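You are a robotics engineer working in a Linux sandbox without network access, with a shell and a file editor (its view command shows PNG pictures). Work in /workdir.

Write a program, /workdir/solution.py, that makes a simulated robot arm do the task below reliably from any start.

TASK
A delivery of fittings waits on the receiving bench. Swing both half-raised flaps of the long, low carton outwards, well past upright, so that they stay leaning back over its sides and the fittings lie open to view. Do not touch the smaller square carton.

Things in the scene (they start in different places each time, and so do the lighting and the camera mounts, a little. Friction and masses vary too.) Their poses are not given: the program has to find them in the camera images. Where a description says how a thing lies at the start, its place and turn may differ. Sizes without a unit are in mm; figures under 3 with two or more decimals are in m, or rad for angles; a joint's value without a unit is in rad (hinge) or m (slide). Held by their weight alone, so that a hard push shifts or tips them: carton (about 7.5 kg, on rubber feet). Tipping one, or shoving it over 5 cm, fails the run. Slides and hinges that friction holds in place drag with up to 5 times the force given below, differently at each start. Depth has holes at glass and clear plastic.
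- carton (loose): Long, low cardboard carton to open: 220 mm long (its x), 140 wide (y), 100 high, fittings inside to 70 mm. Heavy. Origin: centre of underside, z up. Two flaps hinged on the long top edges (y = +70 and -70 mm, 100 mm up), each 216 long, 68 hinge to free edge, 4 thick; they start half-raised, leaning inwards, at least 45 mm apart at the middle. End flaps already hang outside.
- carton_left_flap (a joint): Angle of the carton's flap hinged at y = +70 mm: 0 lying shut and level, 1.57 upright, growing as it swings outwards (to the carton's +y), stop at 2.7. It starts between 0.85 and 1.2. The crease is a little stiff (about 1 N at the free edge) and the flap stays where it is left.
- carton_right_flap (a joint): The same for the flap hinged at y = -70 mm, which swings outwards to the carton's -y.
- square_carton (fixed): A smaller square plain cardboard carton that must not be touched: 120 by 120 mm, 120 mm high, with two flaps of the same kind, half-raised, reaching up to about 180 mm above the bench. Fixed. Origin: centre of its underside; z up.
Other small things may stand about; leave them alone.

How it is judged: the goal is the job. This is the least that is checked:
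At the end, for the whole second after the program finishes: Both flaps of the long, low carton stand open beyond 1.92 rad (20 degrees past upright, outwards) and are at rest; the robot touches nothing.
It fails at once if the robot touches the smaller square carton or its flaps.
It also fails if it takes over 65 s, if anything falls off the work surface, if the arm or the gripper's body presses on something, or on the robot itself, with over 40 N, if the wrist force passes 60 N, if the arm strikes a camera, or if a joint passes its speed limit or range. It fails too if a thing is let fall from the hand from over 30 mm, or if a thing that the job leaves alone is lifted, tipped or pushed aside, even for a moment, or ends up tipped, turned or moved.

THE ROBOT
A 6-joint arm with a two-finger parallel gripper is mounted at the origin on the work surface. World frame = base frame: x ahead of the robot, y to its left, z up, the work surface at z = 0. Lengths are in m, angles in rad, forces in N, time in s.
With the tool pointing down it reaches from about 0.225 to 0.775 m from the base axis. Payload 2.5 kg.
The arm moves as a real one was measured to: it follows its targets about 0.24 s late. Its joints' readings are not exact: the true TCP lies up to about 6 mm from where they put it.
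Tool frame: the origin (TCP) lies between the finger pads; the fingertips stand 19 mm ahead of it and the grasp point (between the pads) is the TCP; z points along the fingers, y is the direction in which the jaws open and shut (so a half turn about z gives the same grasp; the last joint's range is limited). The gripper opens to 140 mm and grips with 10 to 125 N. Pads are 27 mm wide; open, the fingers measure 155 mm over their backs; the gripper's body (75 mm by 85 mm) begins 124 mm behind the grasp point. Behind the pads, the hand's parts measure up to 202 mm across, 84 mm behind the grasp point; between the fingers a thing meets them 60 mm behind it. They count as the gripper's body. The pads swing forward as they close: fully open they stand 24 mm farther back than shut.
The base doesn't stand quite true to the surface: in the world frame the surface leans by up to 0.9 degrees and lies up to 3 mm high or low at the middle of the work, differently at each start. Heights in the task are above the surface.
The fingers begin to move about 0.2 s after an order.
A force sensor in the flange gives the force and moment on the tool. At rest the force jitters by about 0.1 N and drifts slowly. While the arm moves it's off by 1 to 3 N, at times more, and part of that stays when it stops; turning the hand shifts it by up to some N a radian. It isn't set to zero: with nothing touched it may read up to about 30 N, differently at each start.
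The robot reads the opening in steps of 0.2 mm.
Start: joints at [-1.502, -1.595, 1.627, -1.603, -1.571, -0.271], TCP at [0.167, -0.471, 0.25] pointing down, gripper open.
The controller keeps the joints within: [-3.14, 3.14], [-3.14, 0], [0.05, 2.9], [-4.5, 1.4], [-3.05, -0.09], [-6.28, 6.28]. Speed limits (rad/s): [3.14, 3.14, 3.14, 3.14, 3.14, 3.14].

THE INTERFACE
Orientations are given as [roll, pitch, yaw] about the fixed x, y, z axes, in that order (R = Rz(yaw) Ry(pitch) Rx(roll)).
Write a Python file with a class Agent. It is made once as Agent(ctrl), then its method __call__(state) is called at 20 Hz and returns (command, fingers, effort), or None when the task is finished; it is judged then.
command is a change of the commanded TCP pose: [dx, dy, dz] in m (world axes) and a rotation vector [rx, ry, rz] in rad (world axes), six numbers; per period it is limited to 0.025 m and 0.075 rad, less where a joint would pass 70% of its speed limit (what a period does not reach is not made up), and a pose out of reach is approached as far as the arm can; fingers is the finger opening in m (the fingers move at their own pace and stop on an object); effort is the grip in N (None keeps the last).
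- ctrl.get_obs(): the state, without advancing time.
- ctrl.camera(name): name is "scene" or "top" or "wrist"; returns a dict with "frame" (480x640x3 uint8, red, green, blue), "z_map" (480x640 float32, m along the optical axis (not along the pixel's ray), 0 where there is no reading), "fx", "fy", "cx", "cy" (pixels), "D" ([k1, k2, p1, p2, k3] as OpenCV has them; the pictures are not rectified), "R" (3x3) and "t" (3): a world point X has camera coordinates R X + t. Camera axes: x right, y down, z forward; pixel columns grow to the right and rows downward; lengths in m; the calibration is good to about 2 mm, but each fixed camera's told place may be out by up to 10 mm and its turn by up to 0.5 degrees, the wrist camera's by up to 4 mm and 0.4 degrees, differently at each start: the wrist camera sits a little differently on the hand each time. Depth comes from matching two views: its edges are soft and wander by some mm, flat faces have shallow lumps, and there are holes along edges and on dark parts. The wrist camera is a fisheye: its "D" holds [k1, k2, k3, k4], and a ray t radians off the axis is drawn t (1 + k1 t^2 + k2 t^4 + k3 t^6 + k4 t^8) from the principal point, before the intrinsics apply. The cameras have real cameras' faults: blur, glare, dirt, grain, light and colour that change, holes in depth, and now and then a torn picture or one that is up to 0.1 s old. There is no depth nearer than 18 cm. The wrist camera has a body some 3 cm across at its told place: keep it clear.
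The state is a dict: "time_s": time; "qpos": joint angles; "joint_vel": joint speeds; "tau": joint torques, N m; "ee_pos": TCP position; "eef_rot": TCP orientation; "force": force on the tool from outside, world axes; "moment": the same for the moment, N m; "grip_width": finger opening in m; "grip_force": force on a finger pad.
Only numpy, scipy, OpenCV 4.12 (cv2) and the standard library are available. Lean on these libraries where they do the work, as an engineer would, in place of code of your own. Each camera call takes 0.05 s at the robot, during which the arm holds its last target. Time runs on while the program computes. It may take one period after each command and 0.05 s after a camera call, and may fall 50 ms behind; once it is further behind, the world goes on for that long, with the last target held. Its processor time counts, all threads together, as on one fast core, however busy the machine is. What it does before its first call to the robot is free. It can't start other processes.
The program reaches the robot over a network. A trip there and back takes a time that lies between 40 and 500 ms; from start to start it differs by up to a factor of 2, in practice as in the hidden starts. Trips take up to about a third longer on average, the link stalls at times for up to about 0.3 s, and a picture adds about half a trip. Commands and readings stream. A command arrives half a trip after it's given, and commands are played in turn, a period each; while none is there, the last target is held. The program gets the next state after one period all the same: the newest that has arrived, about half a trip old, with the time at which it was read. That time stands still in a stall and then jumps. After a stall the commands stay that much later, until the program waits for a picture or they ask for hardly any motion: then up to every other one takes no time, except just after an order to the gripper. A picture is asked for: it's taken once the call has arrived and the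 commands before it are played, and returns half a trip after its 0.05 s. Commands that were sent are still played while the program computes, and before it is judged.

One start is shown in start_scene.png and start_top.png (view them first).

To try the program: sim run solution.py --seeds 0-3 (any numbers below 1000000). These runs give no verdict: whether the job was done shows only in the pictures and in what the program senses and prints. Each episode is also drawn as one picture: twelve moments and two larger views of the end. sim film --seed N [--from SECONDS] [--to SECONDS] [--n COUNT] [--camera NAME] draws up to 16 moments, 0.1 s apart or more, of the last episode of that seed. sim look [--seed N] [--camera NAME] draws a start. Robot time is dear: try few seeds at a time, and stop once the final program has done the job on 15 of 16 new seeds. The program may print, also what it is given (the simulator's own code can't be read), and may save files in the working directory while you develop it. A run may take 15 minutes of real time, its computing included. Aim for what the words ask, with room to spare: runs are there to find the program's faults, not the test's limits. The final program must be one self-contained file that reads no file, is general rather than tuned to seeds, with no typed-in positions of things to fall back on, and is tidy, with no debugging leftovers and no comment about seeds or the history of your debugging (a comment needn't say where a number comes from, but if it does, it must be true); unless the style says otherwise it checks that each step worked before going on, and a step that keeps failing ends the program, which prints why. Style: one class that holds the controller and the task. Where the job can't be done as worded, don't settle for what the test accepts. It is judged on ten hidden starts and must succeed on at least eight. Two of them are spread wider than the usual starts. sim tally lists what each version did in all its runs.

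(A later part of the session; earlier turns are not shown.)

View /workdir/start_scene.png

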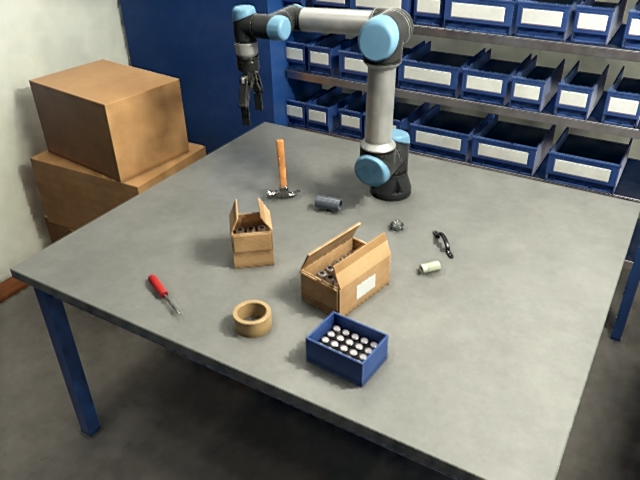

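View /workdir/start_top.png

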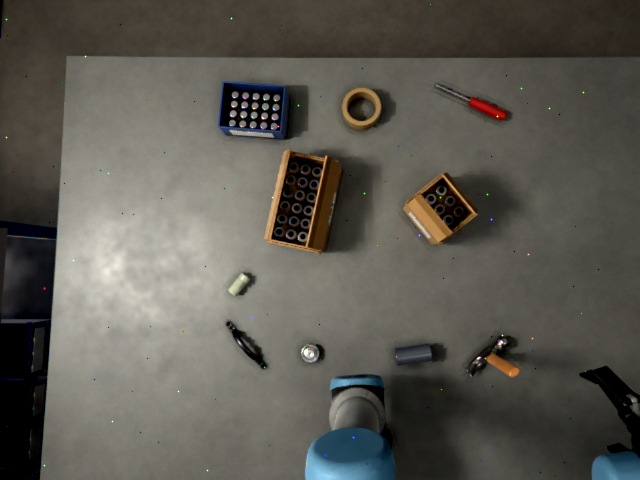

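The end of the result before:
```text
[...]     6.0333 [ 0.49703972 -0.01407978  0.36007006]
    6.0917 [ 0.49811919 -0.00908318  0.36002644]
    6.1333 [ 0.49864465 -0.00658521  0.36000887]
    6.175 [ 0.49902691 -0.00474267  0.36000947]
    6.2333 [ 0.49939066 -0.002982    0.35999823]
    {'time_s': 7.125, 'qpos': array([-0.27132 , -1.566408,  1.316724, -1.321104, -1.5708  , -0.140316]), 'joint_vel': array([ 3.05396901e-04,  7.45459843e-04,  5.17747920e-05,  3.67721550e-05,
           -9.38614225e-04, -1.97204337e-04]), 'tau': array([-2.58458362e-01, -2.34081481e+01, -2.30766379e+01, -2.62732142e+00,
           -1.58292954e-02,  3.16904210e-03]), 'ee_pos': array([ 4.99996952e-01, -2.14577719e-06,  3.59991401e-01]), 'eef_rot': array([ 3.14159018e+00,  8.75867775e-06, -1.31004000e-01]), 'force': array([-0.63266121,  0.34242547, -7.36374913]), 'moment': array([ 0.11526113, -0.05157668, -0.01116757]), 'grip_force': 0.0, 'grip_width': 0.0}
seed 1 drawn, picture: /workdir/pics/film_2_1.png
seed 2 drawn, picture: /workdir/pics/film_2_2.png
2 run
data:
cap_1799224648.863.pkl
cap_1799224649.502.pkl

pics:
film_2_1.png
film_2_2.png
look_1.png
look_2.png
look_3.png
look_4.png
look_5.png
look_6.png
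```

```bash
cd /workdir; cat > view.py <<'E'
import pickle,glob,cv2,numpy as np
rows=[]
for f in sorted(glob.glob('data/cap*')):
    d=pickle.load(open(f,'rb'))
    for n,lo,hi in(('top',1.05,1.35),('w2',.15,.6)):
        c=d[n]; z=c['z_map']
        v=cv2.applyColorMap(np.clip((z-lo)/(hi-lo)*255,0,255).astype('u1'),cv2.COLORMAP_TURBO); v[z==0]=0
        rows.append(np.hstack([c['frame'][...,::-1],v]))
    c=d['w2'];from scipy.spatial.transform import Rotation as Ro
    Rt=Ro.from_euler('xyz',d['st2']['eef_rot']).as_matrix()
    print(Rt.T@(-c['R'].T@c['t']-d['st2']['ee_pos']), (Rt.T@c['R'].T).round(3))
cv2.imwrite('m.png',np.vstack(rows))
E
python3 view.py
```

View /workdir/m.png

View /workdir/pics/film_2_1.png

```text
[ 0.07657042  0.0065182  -0.20567972] [[ 0.001 -0.974 -0.227]
 [ 1.     0.     0.001]
 [-0.001 -0.227  0.974]]
[ 0.07657     0.00651685 -0.20567321] [[ 0.001 -0.974 -0.227]
 [ 1.     0.     0.001]
 [-0.001 -0.227  0.974]]
```

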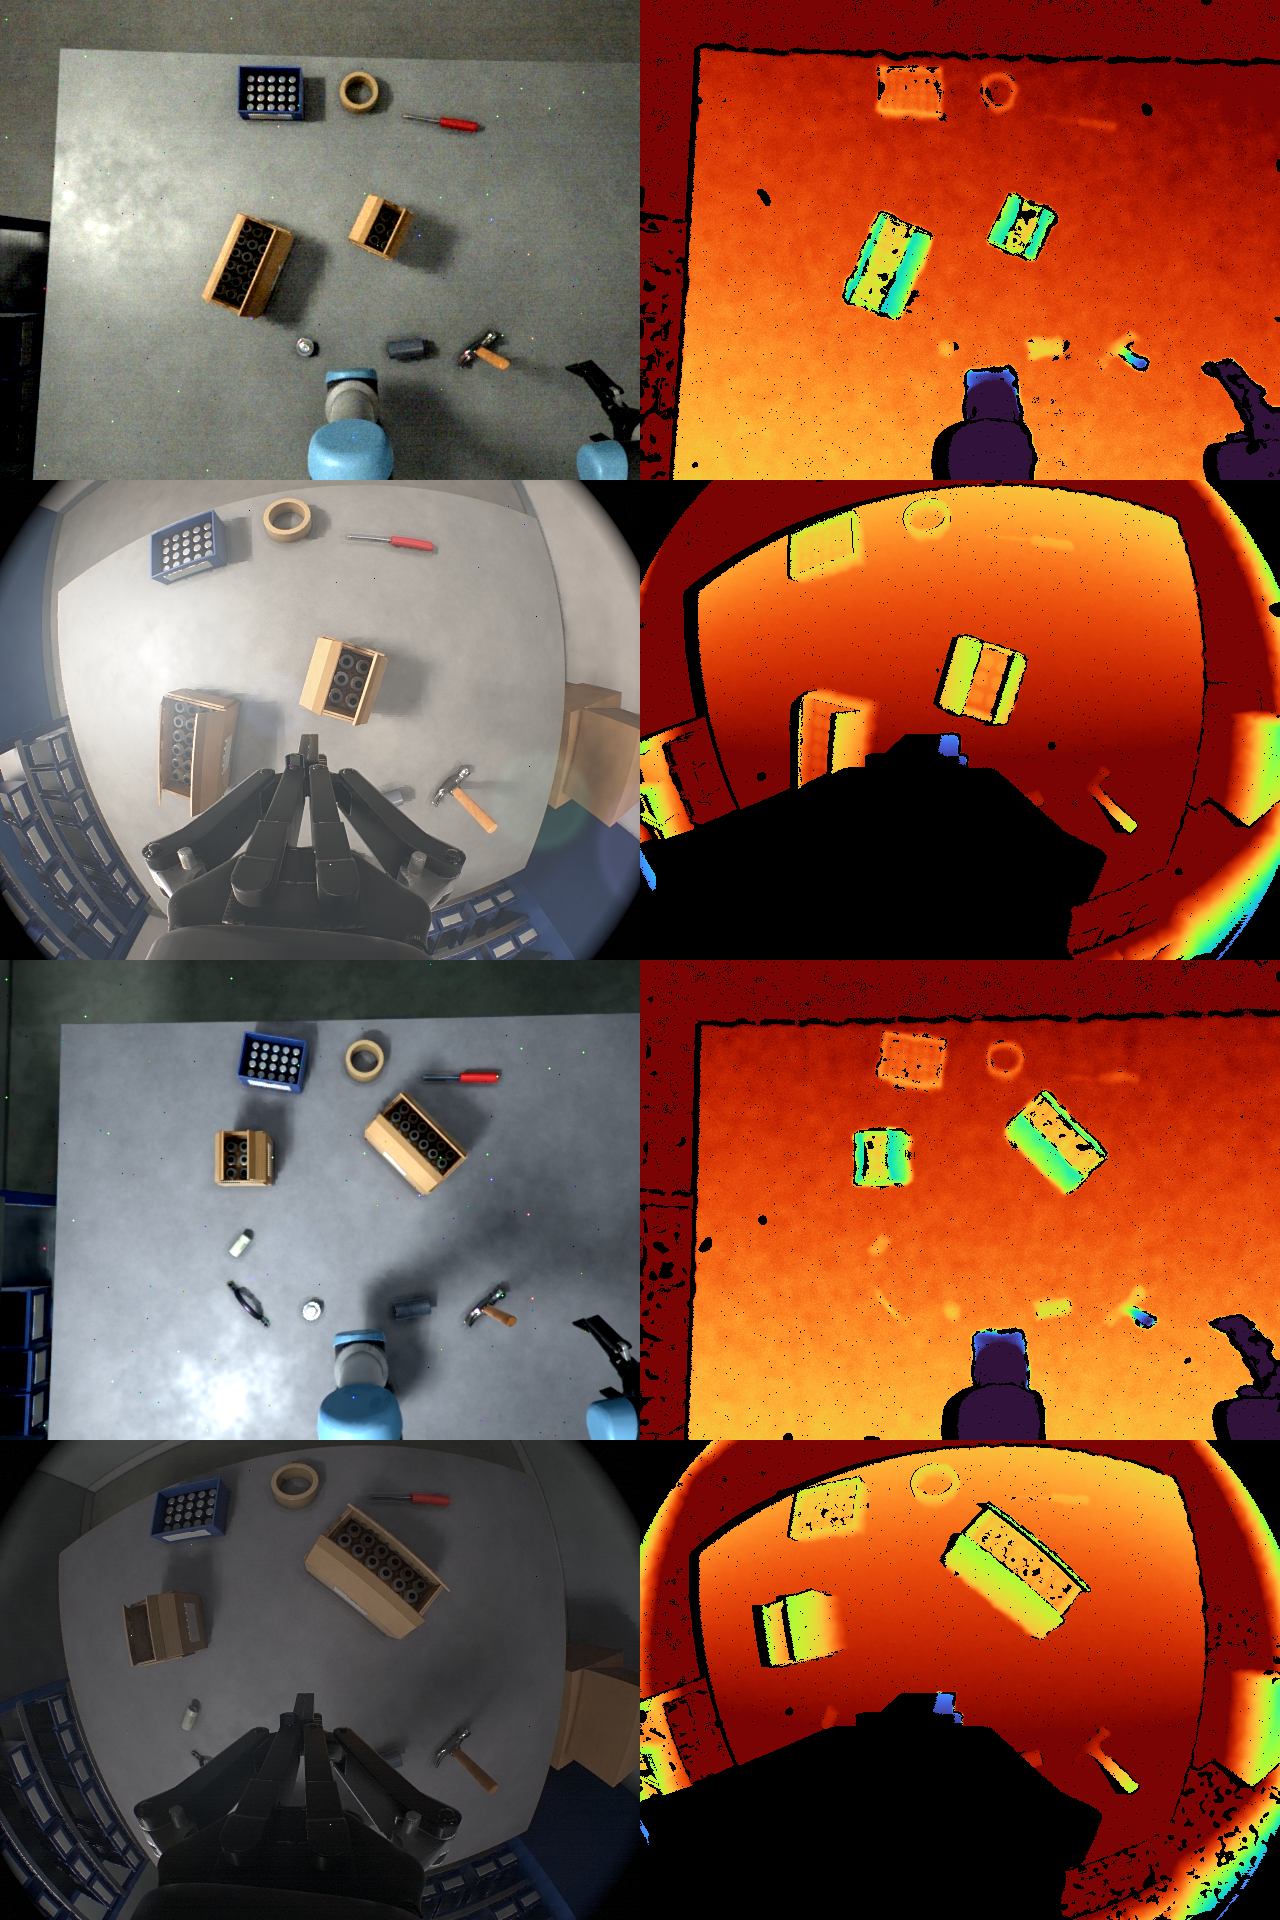

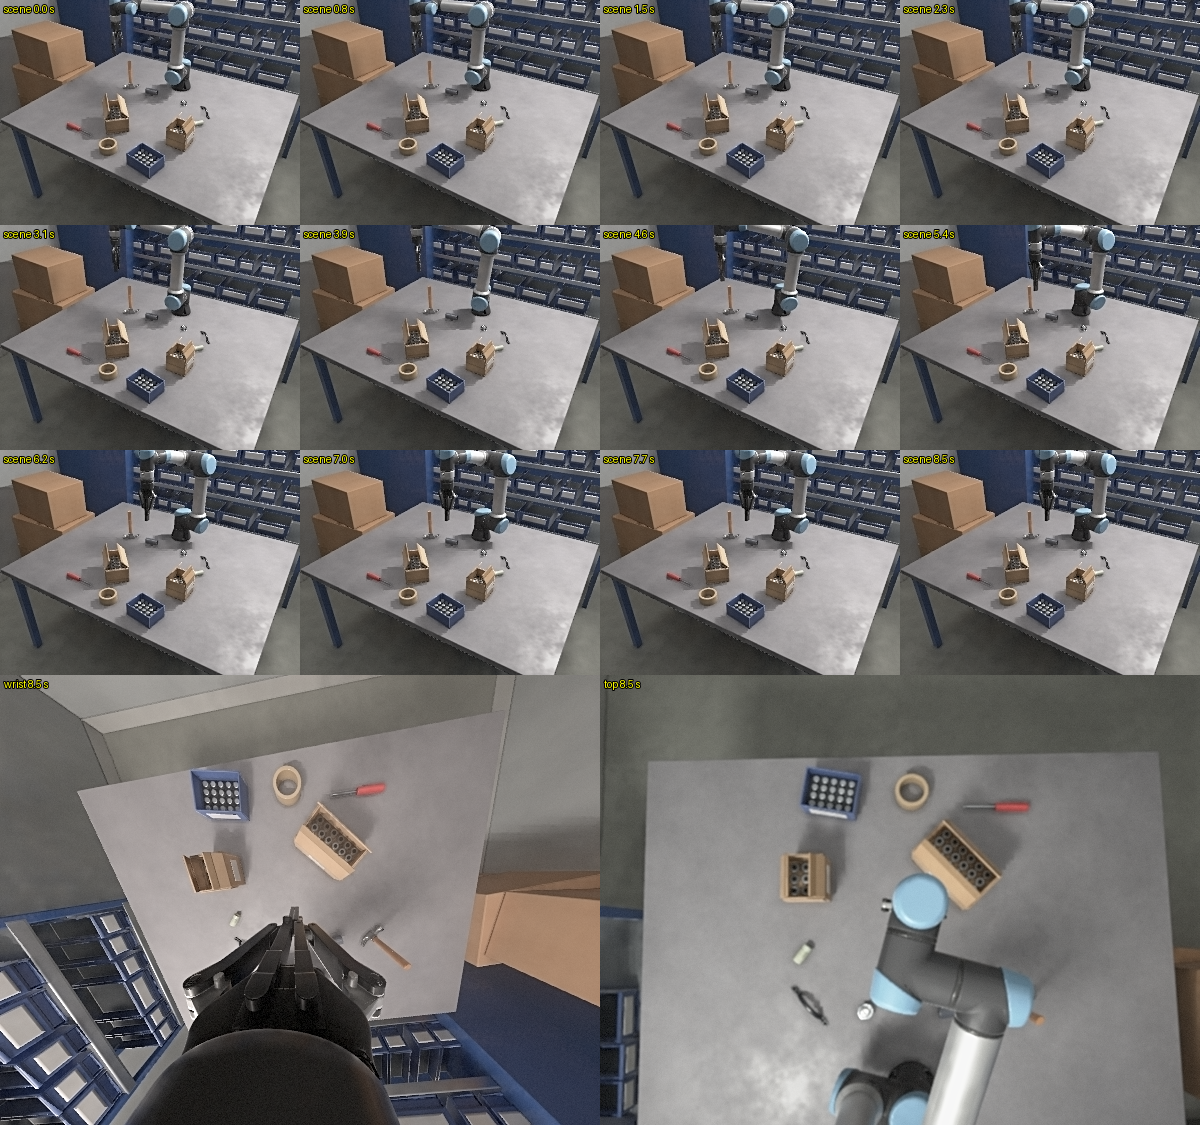

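```bash
cd /workdir; cat > solution.py <<'E'
"""Open both flaps of the long carton with the shut fingers.

The top camera finds the carton, the wrist camera measures its pose and flap
angles, the fingertips dip between the flaps and swing each one out along its
arc, and the wrist camera checks the result.

The carton frame has its origin at the centre of the underside, x along the
hinges (away from the robot) and z up. `side` is +1 for the flap hinged at +y
and -1 for the other one.
"""
import cv2
import numpy as np
from scipy.optimize import least_squares
from scipy.spatial.transform import Rotation

PERIOD = 0.05
LAST_ATTEMPT_START = 42.0     # s; a later attempt would not end in time
TRIES = 3

# Carton
HALF_LENGTH = 0.110
HINGE_Y = 0.070
HINGE_Z = 0.100
FILL_HEIGHT = 0.065
FLAP_LENGTH = 0.216
FLAP_WIDTH = 0.068
FLAP_HALF_THICKNESS = 0.002
FLAP_START_ANGLE = 1.0
FLAP_STOP_ANGLE = 2.7
CARTON_TOP = 0.190            # nothing of either carton stands higher
SIDES = (1, -1)

# Shut fingers
TIP_AHEAD = 0.019
TIP_HALF_THICKNESS = 0.0075
GRIP = 40.0

# Opening the flaps
GOAL_ANGLE = 2.35
OPEN_ANGLE = 2.12             # a flap measured below this is pushed again
TIP_OVERLAP = 0.024           # how far the tips reach past a flap's free edge
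MIN_GAP = 0.030
DIP_FORCE = 10.0
PUSH_FORCE = 25.0

# Moving about
TRAVEL_HEIGHT = 0.34
VIEW_HEIGHT = 0.26
HOVER_HEIGHT = 0.215
VIEW_BACK = 0.09              # keeps the hand out of the wrist camera's view
VIEW_ASIDE = 0.12
REACH = (0.28, 0.72)
FAST, SLOW = 0.25, 0.05       # m/s
TURN_RATE = 0.9               # rad/s


class Agent:
    def __init__(self, ctrl):
        self.ctrl = ctrl
        self.state = None
        self.target = None    # commanded TCP: x, y, z, yaw, tool pointing down
        self.origin = None    # carton frame in the world
        self.yaw = None
        self.angles = None    # flap angle by side
        self.rays = {}
        self.steps = self.run()

    def __call__(self, state):
        self.state = state
        try:
            command = next(self.steps, None)
        except RuntimeError as error:
            print(f"Stopped: {error}")
            return None
        return None if command is None else (command, 0.0, GRIP)

    # ------------------------------------------------------------------ task

    def run(self):
        self.target = self.tcp()
        self.find_carton()
        yield from self.travel(self.view_pose(1))
        yield from self.inspect()
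        if self.state["grip_width"] > 0.003:
            raise RuntimeError("the fingers did not shut")
        for _ in range(TRIES):
            if self.state["time_s"] > LAST_ATTEMPT_START:
                break
            yield from self.open_flaps()
            yield from self.inspect()
            if not self.unopened():
                print("Both flaps are open.")
                return
        raise RuntimeError("a flap is still not open far enough")

    def unopened(self):
        return [side for side in SIDES if self.angles[side] < OPEN_ANGLE]

    def inspect(self):
        """Measure the carton from both sides, as a flap may be edge-on in one view."""
        for _ in range(TRIES):
            clouds = []
            for pose in sorted(map(self.view_pose, SIDES),
                               key=lambda p: np.linalg.norm(p[:3] - self.target[:3])):
                yield from self.move(pose)
                clouds.append(self.cloud("wrist"))
            if self.fit_carton(clouds):
                print(f"{self.state['time_s']:.1f} s: carton at {self.origin.round(3)}, "
                      f"yaw {self.yaw:.2f}, flaps at {self.angles[1]:.2f} "
                      f"and {self.angles[-1]:.2f} rad")
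                return
        raise RuntimeError("the wrist pictures do not match the long carton")

    def open_flaps(self):
        """Dip between the flaps, swing out those not yet open, and come back up."""
        edges = [side * (HINGE_Y - FLAP_WIDTH * np.cos(min(self.angles[side], np.pi / 2)))
                 for side in SIDES]
        if edges[0] - edges[1] < MIN_GAP:
            raise RuntimeError("there is no room for the fingers between the flaps")
        x, y = self.push_x(), np.mean(edges)
        hover = self.pose(x, y, HOVER_HEIGHT)
        yield from self.move(self.pose(x, y, VIEW_HEIGHT), settle=False)
        yield from self.move(hover)
        for side in self.unopened():
            arc = [self.push_pose(x, side, angle)
                   for angle in np.linspace(self.angles[side], GOAL_ANGLE, 20)]
            inside = self.pose(x, y, arc[0][2] - self.origin[2])
            if not (yield from self.follow([inside], SLOW, DIP_FORCE)):
                print("The fingers met something between the flaps.")
                break
            pushed = yield from self.follow(arc, SLOW, PUSH_FORCE)
            yield from self.follow([inside], 2 * SLOW)
            if not pushed:
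                print("A flap resisted more than its crease should.")
                break
        yield from self.move(self.pose(x, y, VIEW_HEIGHT), settle=False)

    # -------------------------------------------------------------- geometry

    def pose(self, x, y, z):
        """TCP pose for a point in the carton frame, jaws across the carton."""
        offset = Rotation.from_euler("z", self.yaw).apply([x, y, z])
        return np.append(self.origin + offset, self.yaw)

    def view_pose(self, side):
        pose = self.pose(-VIEW_BACK, side * VIEW_ASIDE, VIEW_HEIGHT)
        radius = np.hypot(*pose[:2])
        pose[:2] *= np.clip(radius, *REACH) / radius
        return pose

    def push_x(self):
        """The place along the flaps nearest their middle that is well within reach."""
        def beyond_reach(x):
            radii = np.array([np.hypot(*self.push_pose(x, side, GOAL_ANGLE)[:2])
                              for side in SIDES])
            return np.abs(radii - np.clip(radii, *REACH)).max()
        return min((0.0, -0.03, 0.03, -0.06, 0.06), key=beyond_reach)

    def push_pose(self, x, side, angle):
        """TCP pose that holds a flap at `angle`.

        Up to upright the free edge rests on the side of the finger, after that
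        the fingertip rests on the flap's inner face. Following the arc of the
        contact keeps it from sliding, where friction could jam it.
        """
        if angle < np.pi / 2:
            out = -FLAP_WIDTH * np.cos(angle)
            up = FLAP_WIDTH * np.sin(angle) - TIP_OVERLAP
        else:
            out = -(FLAP_WIDTH - TIP_OVERLAP) * np.cos(angle)
            up = (FLAP_WIDTH - TIP_OVERLAP) * np.sin(angle)
        y = HINGE_Y + out - FLAP_HALF_THICKNESS - TIP_HALF_THICKNESS
        return self.pose(x, side * y, HINGE_Z + up + TIP_AHEAD)

    # ---------------------------------------------------------------- motion

    def tcp(self):
        return np.append(self.state["ee_pos"], self.state["eef_rot"][2])

    @staticmethod
    def difference(to, start):
        delta = to - start
        delta[3] = (delta[3] + np.pi) % (2 * np.pi) - np.pi
        return delta

    def follow(self, poses, speed, force_limit=np.inf):
        """Stream a path through `poses`; False if the force cut it short."""
        path = np.vstack([self.target, poses])
        path[:, 3] = np.unwrap(path[:, 3])
        legs = np.diff(path, axis=0)
        durations = np.maximum(np.linalg.norm(legs[:, :3], axis=1) / speed,
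                               np.abs(legs[:, 3]) / TURN_RATE)
        times = np.append(0.0, np.cumsum(durations))
        bias = np.array(self.state["force"])
        for t in np.linspace(0.0, times[-1], int(times[-1] / PERIOD) + 2)[1:]:
            if np.linalg.norm(self.state["force"] - bias) > force_limit:
                return False
            pose = np.array([np.interp(t, times, column) for column in path.T])
            step, self.target = pose - self.target, pose
            yield np.array([*step[:3], 0.0, 0.0, step[3]])
        return True

    def settle(self):
        """Wait for the arm to reach its target; False if it stays away from it."""
        deadline = self.state["time_s"] + 3.0
        while self.state["time_s"] < deadline:
            error = self.difference(self.target, self.tcp())
            if np.linalg.norm(error[:3]) < 0.001 and abs(error[3]) < 0.005:
                return True
            yield np.zeros(6)
        return False

    def move(self, pose, settle=True):
        for _ in range(TRIES):
            yield from self.follow([pose], FAST)
            if not settle or (yield from self.settle()):
                return
            self.target = self.tcp()
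        raise RuntimeError(f"the arm does not reach {pose[:3].round(3)}")

    def travel(self, pose):
        """Rise, then swing round the base to above `pose`, clear of everything."""
        start, end = ([np.hypot(*p[:2]), np.arctan2(p[1], p[0]), p[3]]
                      for p in (self.target, pose))
        path = [[radius * np.cos(bearing), radius * np.sin(bearing), TRAVEL_HEIGHT, yaw]
                for radius, bearing, yaw in np.linspace(start, end, 20)]
        yield from self.follow(path, FAST)

    # ------------------------------------------------------------ perception

    def cloud(self, name):
        """World points from a new picture."""
        cam = self.ctrl.camera(name)
        depth = cam["z_map"]
        if name not in self.rays:
            rows, columns = np.indices(depth.shape, dtype=float)
            pixels = np.stack([columns, rows], axis=-1).reshape(-1, 1, 2)
            K = np.array([[cam["fx"], 0, cam["cx"]], [0, cam["fy"], cam["cy"]], [0, 0, 1]])
            undistort = cv2.fisheye.undistortPoints if name == "wrist" else cv2.undistortPoints
            rays = undistort(pixels, K, np.asarray(cam["D"], float)).reshape(-1, 2)
            self.rays[name] = np.column_stack([rays, np.ones(len(rays))])
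        rays, depth = self.rays[name], depth.ravel()
        valid = (depth > 0) & (np.abs(rays).max(axis=1) < 2.0)
        return (rays[valid] * depth[valid, None] - cam["t"]) @ cam["R"]

    @staticmethod
    def bench_plane(points, centre, radius):
        """(a, b, c) of the bench z = a x + b y + c round `centre`, or None if unseen."""
        points = points[::11]
        points = points[(np.abs(points[:, 2]) < 0.04)
                        & (np.linalg.norm(points[:, :2] - centre, axis=1) < radius)]
        if len(points) < 200:
            return None
        design = np.column_stack([points[:, :2], np.ones(len(points))])
        return least_squares(lambda plane: design @ plane - points[:, 2],
                             [0.0, 0.0, np.median(points[:, 2])],
                             jac=lambda _: design, loss="cauchy", f_scale=0.003).x

    @staticmethod
    def above(points, plane):
        """The points with z replaced by their height above the plane."""
        height = points[:, 2] - points[:, :2] @ plane[:2] - plane[2]
        return np.column_stack([points[:, :2], height])

    @staticmethod
    def height_template(yaw, cell):
        """Height map of the carton as it starts, with a margin of bare bench."""
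        half = int(0.16 / cell)
        u, v = np.mgrid[-half:half + 1, -half:half + 1] * cell
        x = np.abs(u * np.cos(yaw) + v * np.sin(yaw))
        inset = HINGE_Y - np.abs(v * np.cos(yaw) - u * np.sin(yaw))
        height = np.where(inset < FLAP_WIDTH * np.cos(FLAP_START_ANGLE),
                          HINGE_Z + inset * np.tan(FLAP_START_ANGLE), FILL_HEIGHT)
        return np.float32(height * ((x < HALF_LENGTH) & (inset > 0)))

    def find_carton(self):
        """Rough carton pose, by matching its shape in the top camera's height map."""
        cell, corner, shape = 0.005, np.array([-0.1, -0.9]), (220, 360)
        for _ in range(TRIES):
            points = self.cloud("top")
            plane = self.bench_plane(points, [np.mean(REACH), 0.0], 0.45)
            if plane is None:
                continue
            points = self.above(points, plane)
            cells = np.rint((points[:, :2] - corner) / cell).astype(int)
            keep = ((cells >= 0) & (cells < shape)).all(axis=1) & (points[:, 2] < CARTON_TOP)
            heights = np.zeros(shape, np.float32)
            np.maximum.at(heights, tuple(cells[keep].T), np.float32(points[keep, 2]))
            heights = cv2.morphologyEx(heights, cv2.MORPH_CLOSE, np.ones((3, 3), np.uint8))
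            matches = []
            for yaw in np.radians(np.arange(-90, 90, 5)):
                template = self.height_template(yaw, cell)
                misfit, _, (column, row), _ = cv2.minMaxLoc(
                    cv2.matchTemplate(heights, template, cv2.TM_SQDIFF))
                centre = corner + (np.array([row, column]) + len(template) // 2) * cell
                matches.append((misfit / np.sum(template ** 2), yaw, centre))
            misfit, yaw, centre = min(matches, key=lambda match: match[0])
            if misfit < 0.5:
                if centre @ [np.cos(yaw), np.sin(yaw)] < 0:
                    yaw -= np.copysign(np.pi, yaw - np.arctan2(centre[1], centre[0]))
                self.origin, self.yaw = np.append(centre, 0.0), yaw
                return
        raise RuntimeError("the long carton is not in the top camera's picture")

    @staticmethod
    def in_frame(points, centre, yaw):
        return Rotation.from_euler("z", -yaw).apply(points - [*centre, 0.0])

    @staticmethod
    def flap_distance(points, side, angle):
        """Distance of carton-frame points from a flap's mid-plane, across the hinge."""
        inward, up = HINGE_Y - side * points[:, 1], points[:, 2] - HINGE_Z
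        along = inward * np.cos(angle) + up * np.sin(angle)
        across = up * np.cos(angle) - inward * np.sin(angle)
        return np.hypot(across, along - np.clip(along, 0.0, FLAP_WIDTH))

    def fit_carton(self, clouds):
        """Fit the carton's pose and flap angles to wrist clouds; False if they do not fit."""
        centre, yaw = self.origin[:2], self.yaw
        planes = [self.bench_plane(cloud, centre, 0.3) for cloud in clouds]
        if any(plane is None for plane in planes):
            return False
        points = np.vstack([self.above(*pair) for pair in zip(clouds, planes)])
        points = points[(points[:, 2] > HINGE_Z + 0.012) & (points[:, 2] < CARTON_TOP)]
        local = self.in_frame(points, centre, yaw)
        width = HINGE_Y + (0.03 if self.angles is None else FLAP_WIDTH)
        near = (np.abs(local[:, 0]) < HALF_LENGTH + 0.04) & (np.abs(local[:, 1]) < width)
        local = local[near]
        halves = [local[side * local[:, 1] > 0] for side in SIDES]
        if min(map(len, halves)) < 200:
            return False
        halves = [half[::1 + len(half) // 2000] for half in halves]

        def distances(fit):
            return [self.flap_distance(self.in_frame(half, [0.0, fit[0]], fit[1]), side, angle)
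                    for half, side, angle in zip(halves, SIDES, fit[2:])]

        guesses = [np.arctan2(np.median(half[:, 2]) - HINGE_Z,
                              HINGE_Y - side * np.median(half[:, 1]))
                   for half, side in zip(halves, SIDES)]
        fit = [0.0, 0.0, *guesses]
        for scale in (0.01, 0.003):
            fit = least_squares(lambda fit: np.concatenate(distances(fit)), fit,
                                x_scale=[0.01, 0.1, 0.2, 0.2], loss="cauchy", f_scale=scale).x

        middles = []
        for half, distance in zip(halves, distances(fit)):
            on_flap = distance < 0.006
            if on_flap.mean() < 0.6:
                return False
            ends = np.percentile(self.in_frame(half[on_flap], [0.0, fit[0]], fit[1])[:, 0], [1, 99])
            if abs(np.ptp(ends) - FLAP_LENGTH) > 0.05:
                return False
            middles.append(ends.mean())
        shift = Rotation.from_euler("z", fit[1]).apply([np.mean(middles), 0.0, 0.0])
        centre = self.pose(shift[0], shift[1] + fit[0], 0.0)[:2]
        self.origin = np.append(centre, np.mean(planes, axis=0) @ [*centre, 1.0])
        self.yaw = yaw + fit[1]
        self.angles = dict(zip(SIDES, fit[2:]))
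        return True
E
cat > mkdev.sh <<'E'
cat solution.py > dev.py
cat >> dev.py <<'F'

import pickle, time
_A = Agent
class Rec:
    def __init__(s, c): s.c=c; s.pics=[]
    def camera(s, n):
        d=s.c.camera(n); s.pics.append((n,d)); return d
class Agent(_A):
    def __init__(s, c):
        s.rec=Rec(c); s.log=[]; super().__init__(s.rec)
    def __call__(s, st):
        r=super().__call__(st)
        s.log.append((st, s.target.copy()))
        if r is None:
            f=f'data/run_{time.time():.3f}.pkl'; print(f)
            pickle.dump(dict(pics=s.rec.pics,log=s.log),open(f,'wb'))
        return r
F
E
cat > t0.py <<'E'
import pickle,glob,time,numpy as np, solution as S
class C:
    def __init__(s,d): s.d=d
    def camera(s,n): return s.d['top' if n=='top' else 'w2']
for f in sorted(glob.glob('data/cap*')):
    d=pickle.load(open(f,'rb')); a=S.Agent(C(d)); t=time.process_time(); a.find_carton(); print(a.origin,a.yaw,time.process_time()-t)
    p=a.cloud('top'); m=np.linalg.norm(p[:,:2]-[.22,-.3],axis=1)<.1; print('hammer',p[m,2].max())
    t=time.process_time(); print(a.fit_carton([a.cloud('wrist')]),a.origin,a.yaw,a.angles,time.process_time()-t)
E
python3 t0.py
```

```text
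[0.445 0.27  0.   ] -0.3490658503988659 0.33515520100000007
hammer 0.616070333015252
False [0.445 0.27  0.   ] -0.3490658503988659 None 0.2077023010000001
[ 0.645 -0.13   0.   ] 0.6981317007977318 0.4745680189999999
hammer 0.6105252621672982
True [ 0.64857824 -0.1347727   0.00675178] 0.7696735216172073 {1: np.float64(0.8725164804287322), -1: np.float64(1.1317957105261671)} 0.19493091000000007
```

```bash
cd /workdir; sed -i 's/axis=1)<.1;/axis=1)<.1; m\&=p[:,2]<.3;/' t0.py; python3 t0.py | grep hammer; sh mkdev.sh; sim run dev.py --seeds 1-2
```

```text
hammer 0.22021764431969468
hammer 0.2231620456187872
seed 1: ran (47.59 s, 0.13 s of it while the program computed)
  peaks (forces smoothed over 0.04 s; joint_speed as a share of its limit): {'wrist_N': 8.93, 'joint_speed': 0.26}
  printed:
    7.5 s: carton at [ 0.646 -0.139  0.005], yaw 0.77, flaps at 0.90 and 1.14 rad
    22.3 s: carton at [ 0.646 -0.139  0.005], yaw 0.77, flaps at 2.19 and 2.09 rad
    33.7 s: carton at [ 0.646 -0.139  0.005], yaw 0.76, flaps at 2.19 and 2.09 rad
    45.2 s: carton at [ 0.645 -0.139  0.005], yaw 0.77, flaps at 2.19 and 2.09 rad
    Stopped: a flap is still not open far enough
    data/run_1799224838.950.pkl
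seed 2: ran (27.37 s, 0.11 s of it while the program computed)
  peaks (forces smoothed over 0.04 s; joint_speed as a share of its limit): {'wrist_N': 9.42, 'joint_speed': 0.19}
  printed:
    9.8 s: carton at [0.432 0.269 0.005], yaw -0.37, flaps at 1.12 and 1.10 rad
    24.9 s: carton at [0.432 0.269 0.005], yaw -0.36, flaps at 2.17 and 2.16 rad
    Both flaps are open.
    data/run_1799224822.166.pkl
seed 1 drawn, picture: /workdir/pics/film_4_1.png
seed 2 drawn, picture: /workdir/pics/film_4_2.png
2 run
```

```bash
cd /workdir; cat > an.py <<'E'
import pickle,sys,numpy as np,cv2, solution as S
class C:
    def __init__(s,p): s.p=list(p)
    def camera(s,n): return s.p.pop(0)[1]
rows=[]
for f in sys.argv[1:]:
    d=pickle.load(open(f,'rb')); c=C(d['pics']); a=S.Agent(c); a.find_carton(); print(a.origin,a.yaw)
    row=[]
    for k in range(2):
        cl=[a.cloud('wrist'),a.cloud('wrist')]; print(a.fit_carton(cl),a.origin,a.yaw,a.angles)
        im=np.full((600,900,3),255,'u1'); P=lambda y,z:(int(450+y*3000),int(580-z*3000))
        for p,col in zip(cl,((0,0,255),(255,0,0))):
            q=a.in_frame(a.above(p,a.bench_plane(p,a.origin[:2],.3)),a.origin[:2],a.yaw)
            for _,y,z in q[(abs(q[:,0])<.08)&(abs(q[:,1])<.15)&(q[:,2]<.19)]: cv2.circle(im,P(y,z),0,col)
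        for s in(1,-1):
            an=a.angles[s]; cv2.line(im,P(s*.07,0),P(s*.07,.1),(0,160,0)); cv2.line(im,P(s*.07,.1),P(s*(.07-.068*np.cos(an)),.1+.068*np.sin(an)),(0,160,0))
        if k==1:
            tr=a.in_frame(np.array([s['ee_pos'] for s,_ in d['log']]),a.origin[:2],a.yaw)
            for _,y,z in tr: cv2.circle(im,P(y,z-.019-a.origin[2]),1,(0,0,0))
        row.append(im)
    rows.append(np.hstack(row))
cv2.imwrite('m.png',np.vstack(rows))
E
python3 an.py data/run_1799224838.950.pkl data/run_1799224822.166.pkl
```

View /workdir/m.png

View /workdir/pics/film_4_2.png

```text
[ 0.645 -0.13   0.   ] 0.6981317007977318
True [ 0.64556928 -0.13909754  0.00526491] 0.7664635163865327 {1: np.float64(0.9027731444048019), -1: np.float64(1.1431634535884703)}
True [ 0.64580442 -0.13884727  0.00517713] 0.7660045670698596 {1: np.float64(2.193884468560646), -1: np.float64(2.0870689031855476)}
[0.445 0.27  0.   ] -0.3490658503988659
True [0.43165895 0.26922577 0.00500773] -0.36531667844903287 {1: np.float64(1.1222308463223307), -1: np.float64(1.0999410970191978)}
True [0.43162946 0.26923028 0.0051054 ] -0.36387139260823476 {1: np.float64(2.1667793329200298), -1: np.float64(2.157927218214016)}
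```

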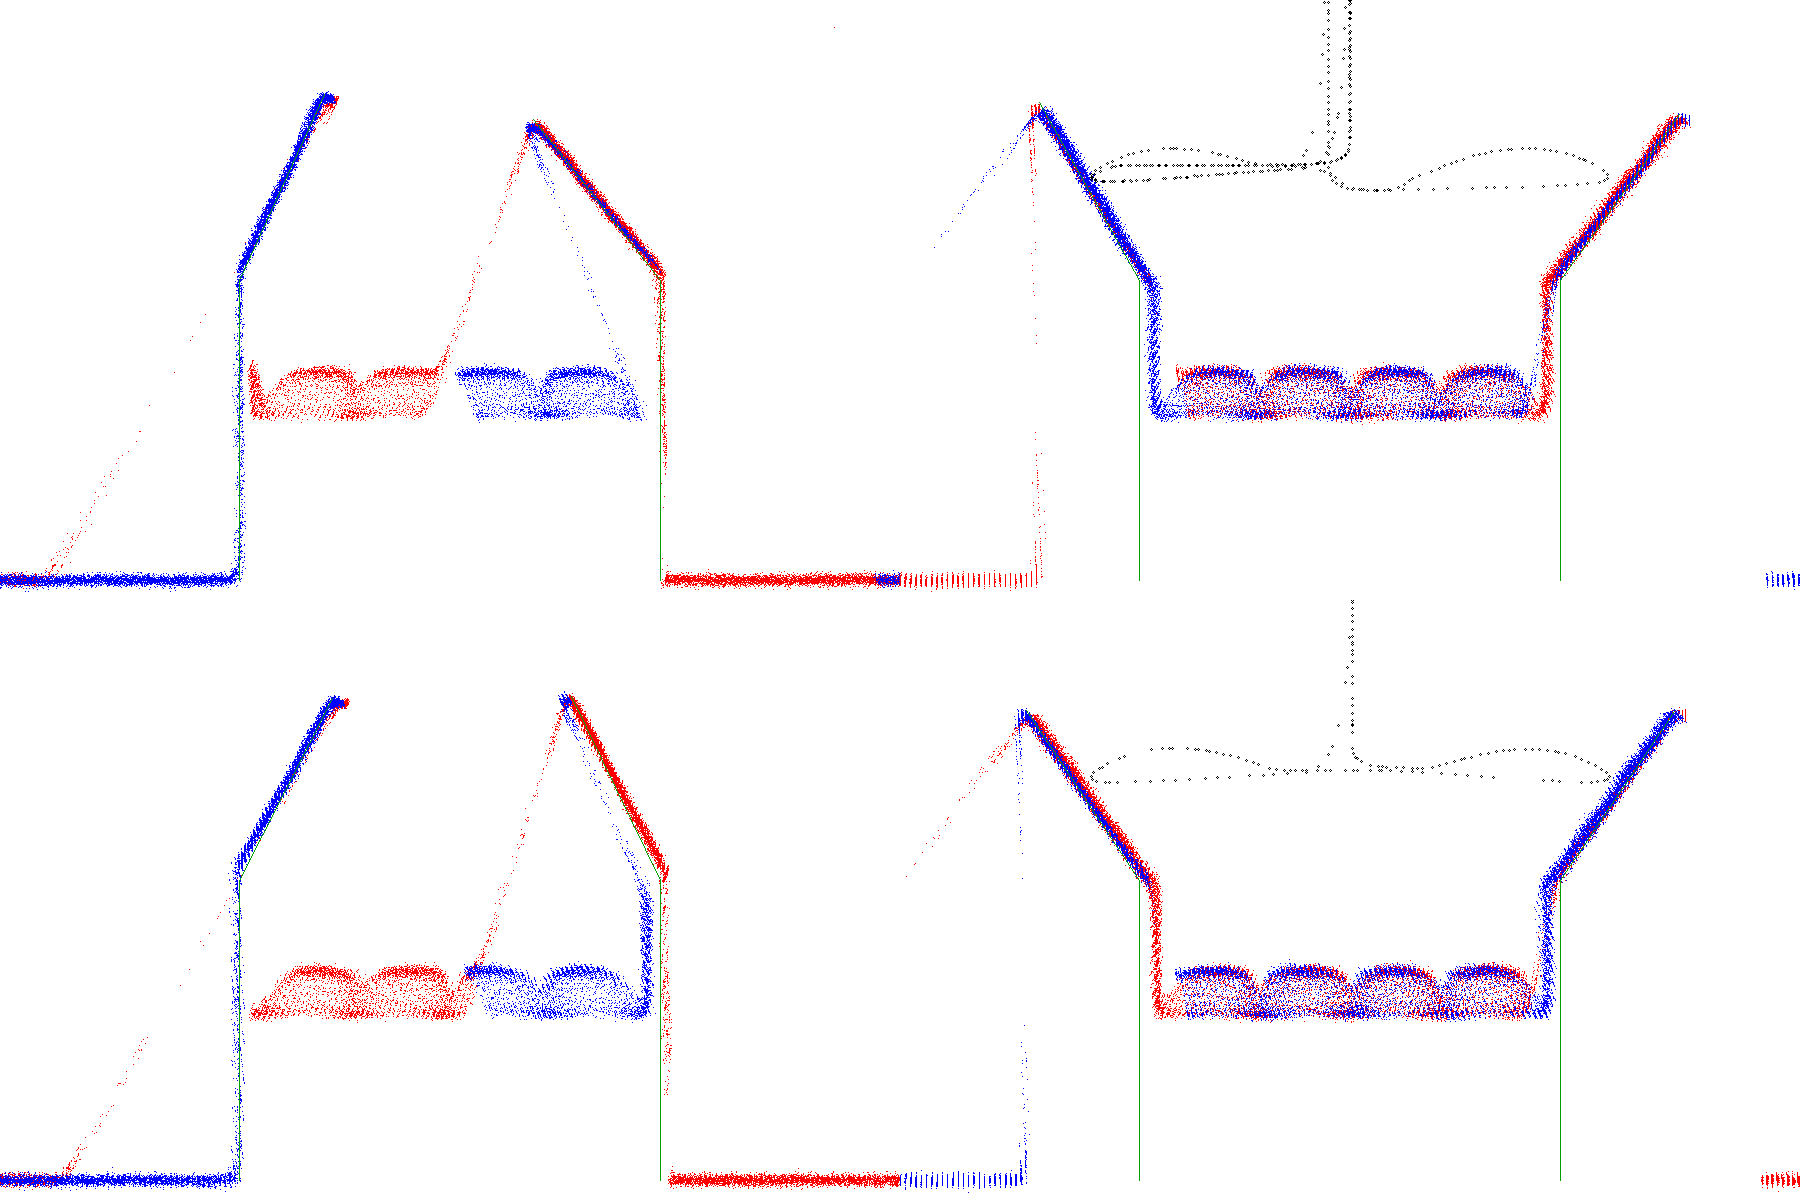

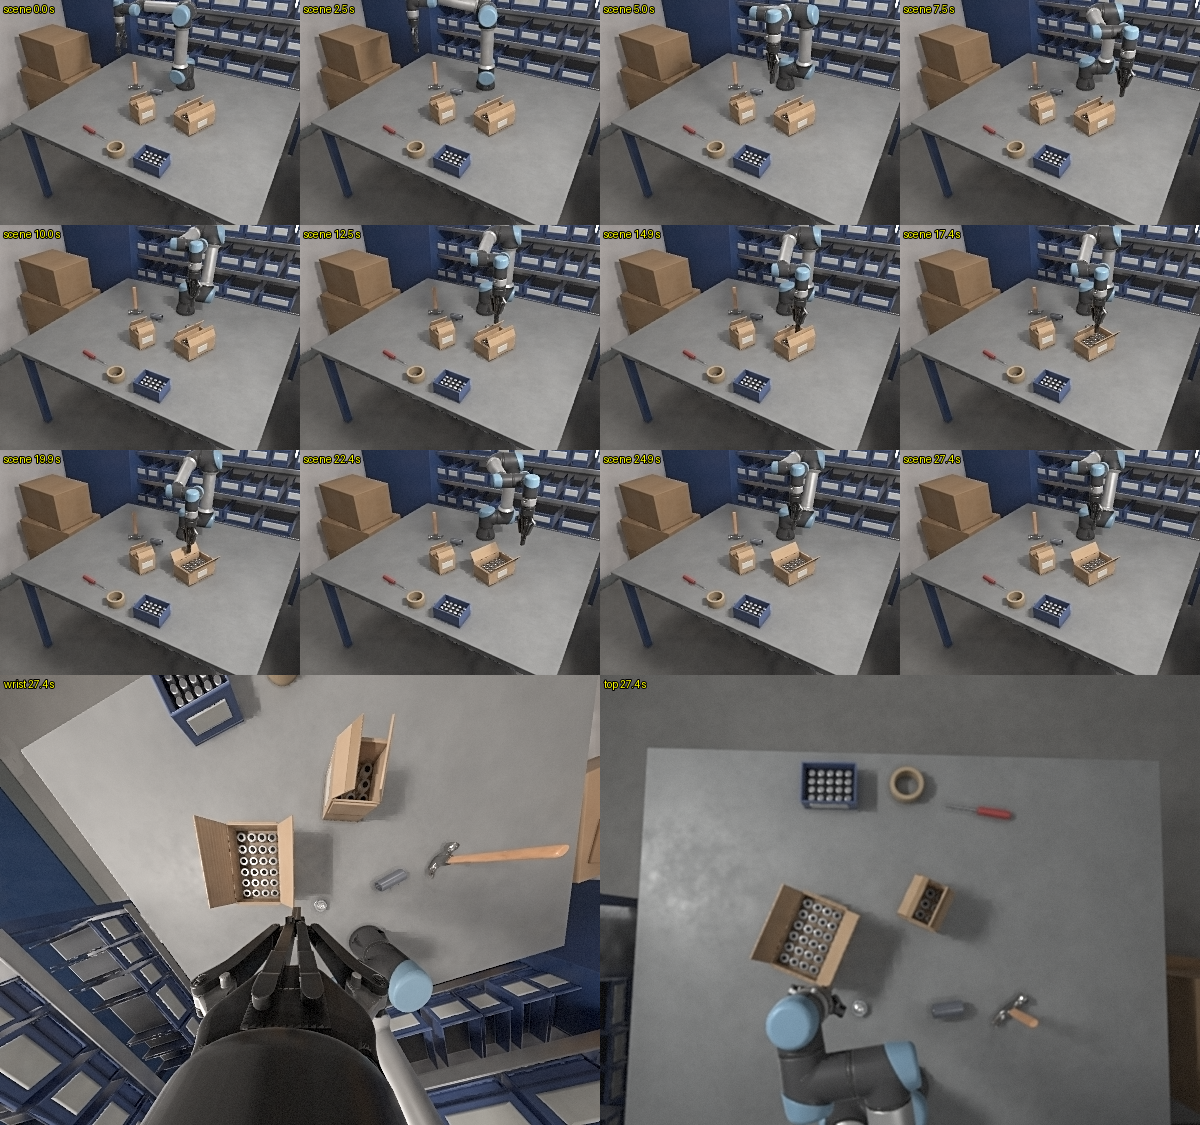

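```bash
cd /workdir; cat > f.py <<'E'
import pickle,sys,numpy as np,solution as S
exec(open('an.py').read().split('rows=[]')[0])
d=pickle.load(open(sys.argv[1],'rb')); a=S.Agent(C(d['pics'])); a.find_carton(); cl=[a.cloud('wrist'),a.cloud('wrist')]; a.fit_carton(cl)
for p in cl:
    m=(np.linalg.norm(p[:,:2]-[.22,-.3],axis=1)<.12)&(p[:,2]<.4); print('hammer',np.sort(p[m,2])[-5:])
for s,t in d['log'][::3]:
    q=a.in_frame(np.array([s['ee_pos'],t[:3]]),a.origin[:2],a.yaw)
    if q[0,2]<.22: print(f"{s['time_s']:.2f}",(q[:,1:].ravel()*1e3).round(1),a.in_frame(s['force'][None],[0,0],a.yaw).round(1),s['grip_width'])
E
python3 f.py data/run_1799224822.166.pkl
```

```text
hammer [0.091692   0.09209774 0.09389542 0.09466388 0.0952901 ]
hammer [0.21185524 0.21197998 0.21225437 0.21235831 0.2144106 ]
13.23 [  0.7 219.4   0.7 185.8] [[-0.8 -0.1 -6.6]] 0.0
13.35 [  0.7 216.5   0.7 178.4] [[ 0.1 -0.1 -7.4]] 0.0
13.51 [  0.7 210.3   0.7 171.1] [[-0.7  0.5 -6.4]] 0.0
13.68 [  0.7 203.4   0.7 163.7] [[ 0.8  0.6 -6.7]] 0.0
13.77 [  0.7 199.3   5.6 161.3] [[ 0.5  0.6 -7.7]] 0.0
13.93 [  0.7 192.   12.9 161.3] [[ 0.2  0.8 -6.9]] 0.0
14.13 [  0.7 182.2  20.2 161.3] [[ 0.2  1.1 -6. ]] 0.0
14.26 [  0.7 176.1  27.5 161.3] [[-0.1  0.3 -7. ]] 0.0
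14.43 [  0.8 168.1  34.5 162.8] [[ 0.4  0.  -7.4]] 0.0
14.53 [  2.5 164.5  41.4 165.2] [[-0.8 -0.2 -7.6]] 0.0
14.72 [  9.3 162.   48.5 166.9] [[ 0.1 -0.2 -7.2]] 0.0
14.86 [ 15.4 161.6  55.8 167.8] [[-0.6  0.1 -6.7]] 0.0
15.01 [ 22.5 161.4  63.1 167.9] [[-0.9 -0.2 -6.7]] 0.0
15.17 [ 29.9 162.1  70.3 166.9] [[-1.3 -1.9 -7.1]] -0.0
15.33 [ 37.3 164.3  77.3 164.7] [[-0.9 -1.7 -4.4]] -0.0
15.47 [ 43.5 165.8  83.8 161.3] [[-0.5 -1.9 -3.9]] -0.0
15.62 [ 51.1 167.2  89.6 157. ] [[-0.2 -1.6 -5.7]] -0.0
15.78 [ 58.4 167.7  81.9 155.9] [[-0.  -0.9 -6.2]] -0.0
15.93 [ 66.  167.3  67.5 156.9] [[-0.2 -1.5 -4.7]] -0.0
16.06 [ 71.9 166.1  53.2 157.8] [[-0.4 -1.1 -4.1]] -0.0
16.23 [ 79.5 163.3  38.9 158.8] [[ 0.3 -1.8 -4.2]] -0.0
16.37 [ 85.3 160.   24.6 159.7] [[ 0.2  0.  -4.3]] -0.0
16.51 [ 84.7 157.2  10.2 160.7] [[ 0.4  0.6 -7.2]] -0.0
16.64 [ 77.  156.8   0.7 160.6] [[ 0.2  0.4 -7.6]] -0.0
16.79 [ 64.6 157.3  -6.8 160.6] [[ 0.1  0.3 -7.8]] -0.0
16.98 [ 47.7 158.3 -14.2 160.6] [[ 0.4  1.  -8.1]] -0.0
17.11 [ 35.1 159.2 -21.6 160.6] [[-0.3  1.3 -7.1]] -0.0
17.27 [ 20.8 160.1 -29.1 160.6] [[ 0.2  0.8 -7.3]] -0.0
17.41 [ 10.4 160.7 -35.9 163.4] [[-0.7  1.  -7.9]] -0.0
17.55 [  2.4 160.7 -43.  165.7] [[-0.7  0.6 -7.1]] -0.0
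17.73 [ -6.5 160.7 -50.2 167.2] [[-0.7  0.1 -7.4]] -0.0
17.88 [-14.4 160.6 -57.6 167.9] [[-0.3  0.8 -7.5]] -0.0
17.99 [-19.8 160.7 -65.  167.8] [[-0.2  0.5 -6.8]] -0.0
18.13 [-26.7 161.1 -72.3 166.4] [[ 0.1  1.7 -7.9]] -0.0
18.32 [-34.4 164.1 -79.3 163.8] [[-1.2  7.1 -1. ]] -0.0
18.48 [-42.2 166.1 -85.7 160. ] [[-0.5  5.4 -2.9]] -0.0
18.59 [-47.9 167.1 -91.4 155.3] [[-0.8  4.8 -3.2]] -0.0
18.72 [-54.1 167.8 -76.9 156.1] [[-0.9  4.2 -3.9]] -0.0
18.89 [-62.7 167.9 -62.3 157. ] [[-0.6  5.3 -2.8]] -0.0
18.97 [-66.3 167.5 -47.8 157.8] [[-1.4  5.3 -2.2]] -0.0
19.19 [-77.  164.6 -33.3 158.7] [[-0.4  3.5 -1. ]] -0.0
19.34 [-83.6 161.1 -18.7 159.5] [[-0.3  1.6 -0.7]] -0.0
19.52 [-85.9 157.7  -4.2 160.3] [[ 0.   0.7 -2.6]] -0.0
19.65 [-80.3 156.6   0.7 183.8] [[ 0.2 -0.1 -7.5]] -0.0
19.82 [-66.6 157.    0.7 218.6] [[ 0.1 -0.  -7.2]] -0.0
19.97 [-53.6 157.7   0.7 253.4] [[-0.4  0.5 -8.7]] -0.0
20.11 [-40.1 158.4  20.6 265. ] [[-0.5  0.  -7.5]] -0.0
20.26 [-25.6 159.2  50.4 265. ] [[-0.1  0.  -6.7]] -0.0
20.43 [-10.4 161.8  80.2 265. ] [[-0.3  0.2 -8.2]] -0.0
20.55 [ -3.7 175.5 110.1 265. ] [[ 0.1  1.1 -8.7]] -0.0
20.71 [-1.00e-01  2.05e+02  1.20e+02  2.65e+02] [[ 0.3  1.8 -8.5]] -0.0
```

```bash
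cd /workdir; python3 - <<'E'
s=open('solution.py').read()
def rep(a,b):
    global s
    assert s.count(a)==1,a
    s=s.replace(a,b)
rep("LAST_ATTEMPT_START = 42.0","LAST_ATTEMPT_START = 40.0")
rep("VIEW_HEIGHT = 0.26","VIEW_HEIGHT = 0.30")
rep("REACH = (0.28, 0.72)","REACH = (0.28, 0.70)")
rep("""        self.rays = {}
""","""        self.aims = {}        # by side, the angle of the last completed push
        self.rays = {}
""")
a=s.index("        for side in self.unopened():\n"); b=s.index("        yield from self.move(self.pose(x, y, VIEW_HEIGHT), settle=False)\n\n")
s=s[:a]+'''        for side in self.unopened():
            shortfall = self.aims[side] - self.angles[side] if side in self.aims else 0.0
            aim = min(GOAL_ANGLE + shortfall, FLAP_STOP_ANGLE)
            arc = [self.push_pose(x, side, angle)
                   for angle in np.linspace(self.angles[side], aim, 20)]
            inside = self.pose(x, y, arc[0][2] - self.origin[2])
            if not (yield from self.stroke([inside], DIP_FORCE)):
                print("The fingers met something between the flaps.")
                break
            pushed = yield from self.stroke(arc, PUSH_FORCE)
            yield from self.follow([inside], 2 * SLOW)
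            if not pushed:
                print("A flap resisted more than its crease should.")
                break
            self.aims[side] = aim
'''+s[b:]
a=s.index("    def follow("); b=s.index("        path = np.vstack([self.target, poses])")
s=s[:a]+'''    def follow(self, poses, speed, blocked=lambda: False):
        """Stream a path through `poses`, or until `blocked()`."""
'''+s[b:]
rep("""        bias = np.array(self.state["force"])
""","")
rep("""            if np.linalg.norm(self.state["force"] - bias) > force_limit:
                return False
""","""            if blocked():
                return
""")
rep("""step[3]])
        return True
""","""step[3]])
""")
rep('''    def settle(self):''','''    def settle(self, blocked=lambda: False):''')
rep('''        while self.state["time_s"] < deadline:''','''        while self.state["time_s"] < deadline and not blocked():''')
rep('''    def move(self, pose''','''    def stroke(self, poses, force_limit):
        """Go slowly through `poses` to the very end; False if the force cut it short."""
        bias = np.array(self.state["force"])

        def blocked():
            return np.linalg.norm(self.state["force"] - bias) > force_limit

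        yield from self.follow(poses, SLOW, blocked)
        yield from self.settle(blocked)
        return not blocked()

    def move(self, pose''')
rep("""            yield from self.follow([inside], 2 * SLOW)
""","""            yield from self.follow([inside], 2 * SLOW)
            yield from self.settle()
""")
open('solution.py','w').write(s)
E
sh mkdev.sh; sim run dev.py --seeds 3-6
```

```text
seed 3: ran (26.92 s, 0.08 s of it while the program computed)
  peaks (forces smoothed over 0.04 s; joint_speed as a share of its limit): {'wrist_N': 11.0, 'joint_speed': 0.2}
  printed:
    6.4 s: carton at [ 0.587 -0.175  0.005], yaw 0.15, flaps at 0.94 and 1.02 rad
    25.0 s: carton at [ 0.587 -0.176  0.005], yaw 0.15, flaps at 2.24 and 2.25 rad
    Both flaps are open.
    data/run_1799224922.612.pkl
seed 4: ran (29.37 s, 0.07 s of it while the program computed)
  peaks (forces smoothed over 0.04 s; joint_speed as a share of its limit): {'wrist_N': 8.99, 'joint_speed': 0.19}
  printed:
    8.5 s: carton at [0.513 0.181 0.003], yaw -0.20, flaps at 1.11 and 1.20 rad
    27.3 s: carton at [0.513 0.182 0.003], yaw -0.20, flaps at 2.33 and 2.35 rad
    Both flaps are open.
    data/run_1799224930.283.pkl
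seed 5: ran (28.65 s, 0.09 s of it while the program computed)
  peaks (forces smoothed over 0.04 s; joint_speed as a share of its limit): {'wrist_N': 7.54, 'joint_speed': 0.2}
  printed:
    6.8 s: carton at [ 0.622 -0.268 -0.005], yaw -0.08, flaps at 1.24 and 1.13 rad
    26.5 s: carton at [ 0.621 -0.268 -0.005], yaw -0.08, flaps at 2.34 and 2.38 rad
    Both flaps are open.
    data/run_1799224927.685.pkl
seed 6: ran (28.77 s, 0.1 s of it while the program computed)
  peaks (forces smoothed over 0.04 s; joint_speed as a share of its limit): {'wrist_N': 9.22, 'joint_speed': 0.22}
  printed:
    8.7 s: carton at [0.648 0.179 0.008], yaw -0.46, flaps at 0.94 and 0.92 rad
    26.8 s: carton at [0.648 0.178 0.008], yaw -0.46, flaps at 2.25 and 2.27 rad
    Both flaps are open.
    data/run_1799224932.467.pkl
seed 3 drawn, picture: /workdir/pics/film_8_3.png
seed 4 drawn, picture: /workdir/pics/film_8_4.png
seed 5 drawn, picture: /workdir/pics/film_8_5.png
seed 6 drawn, picture: /workdir/pics/film_8_6.png
4 run
```

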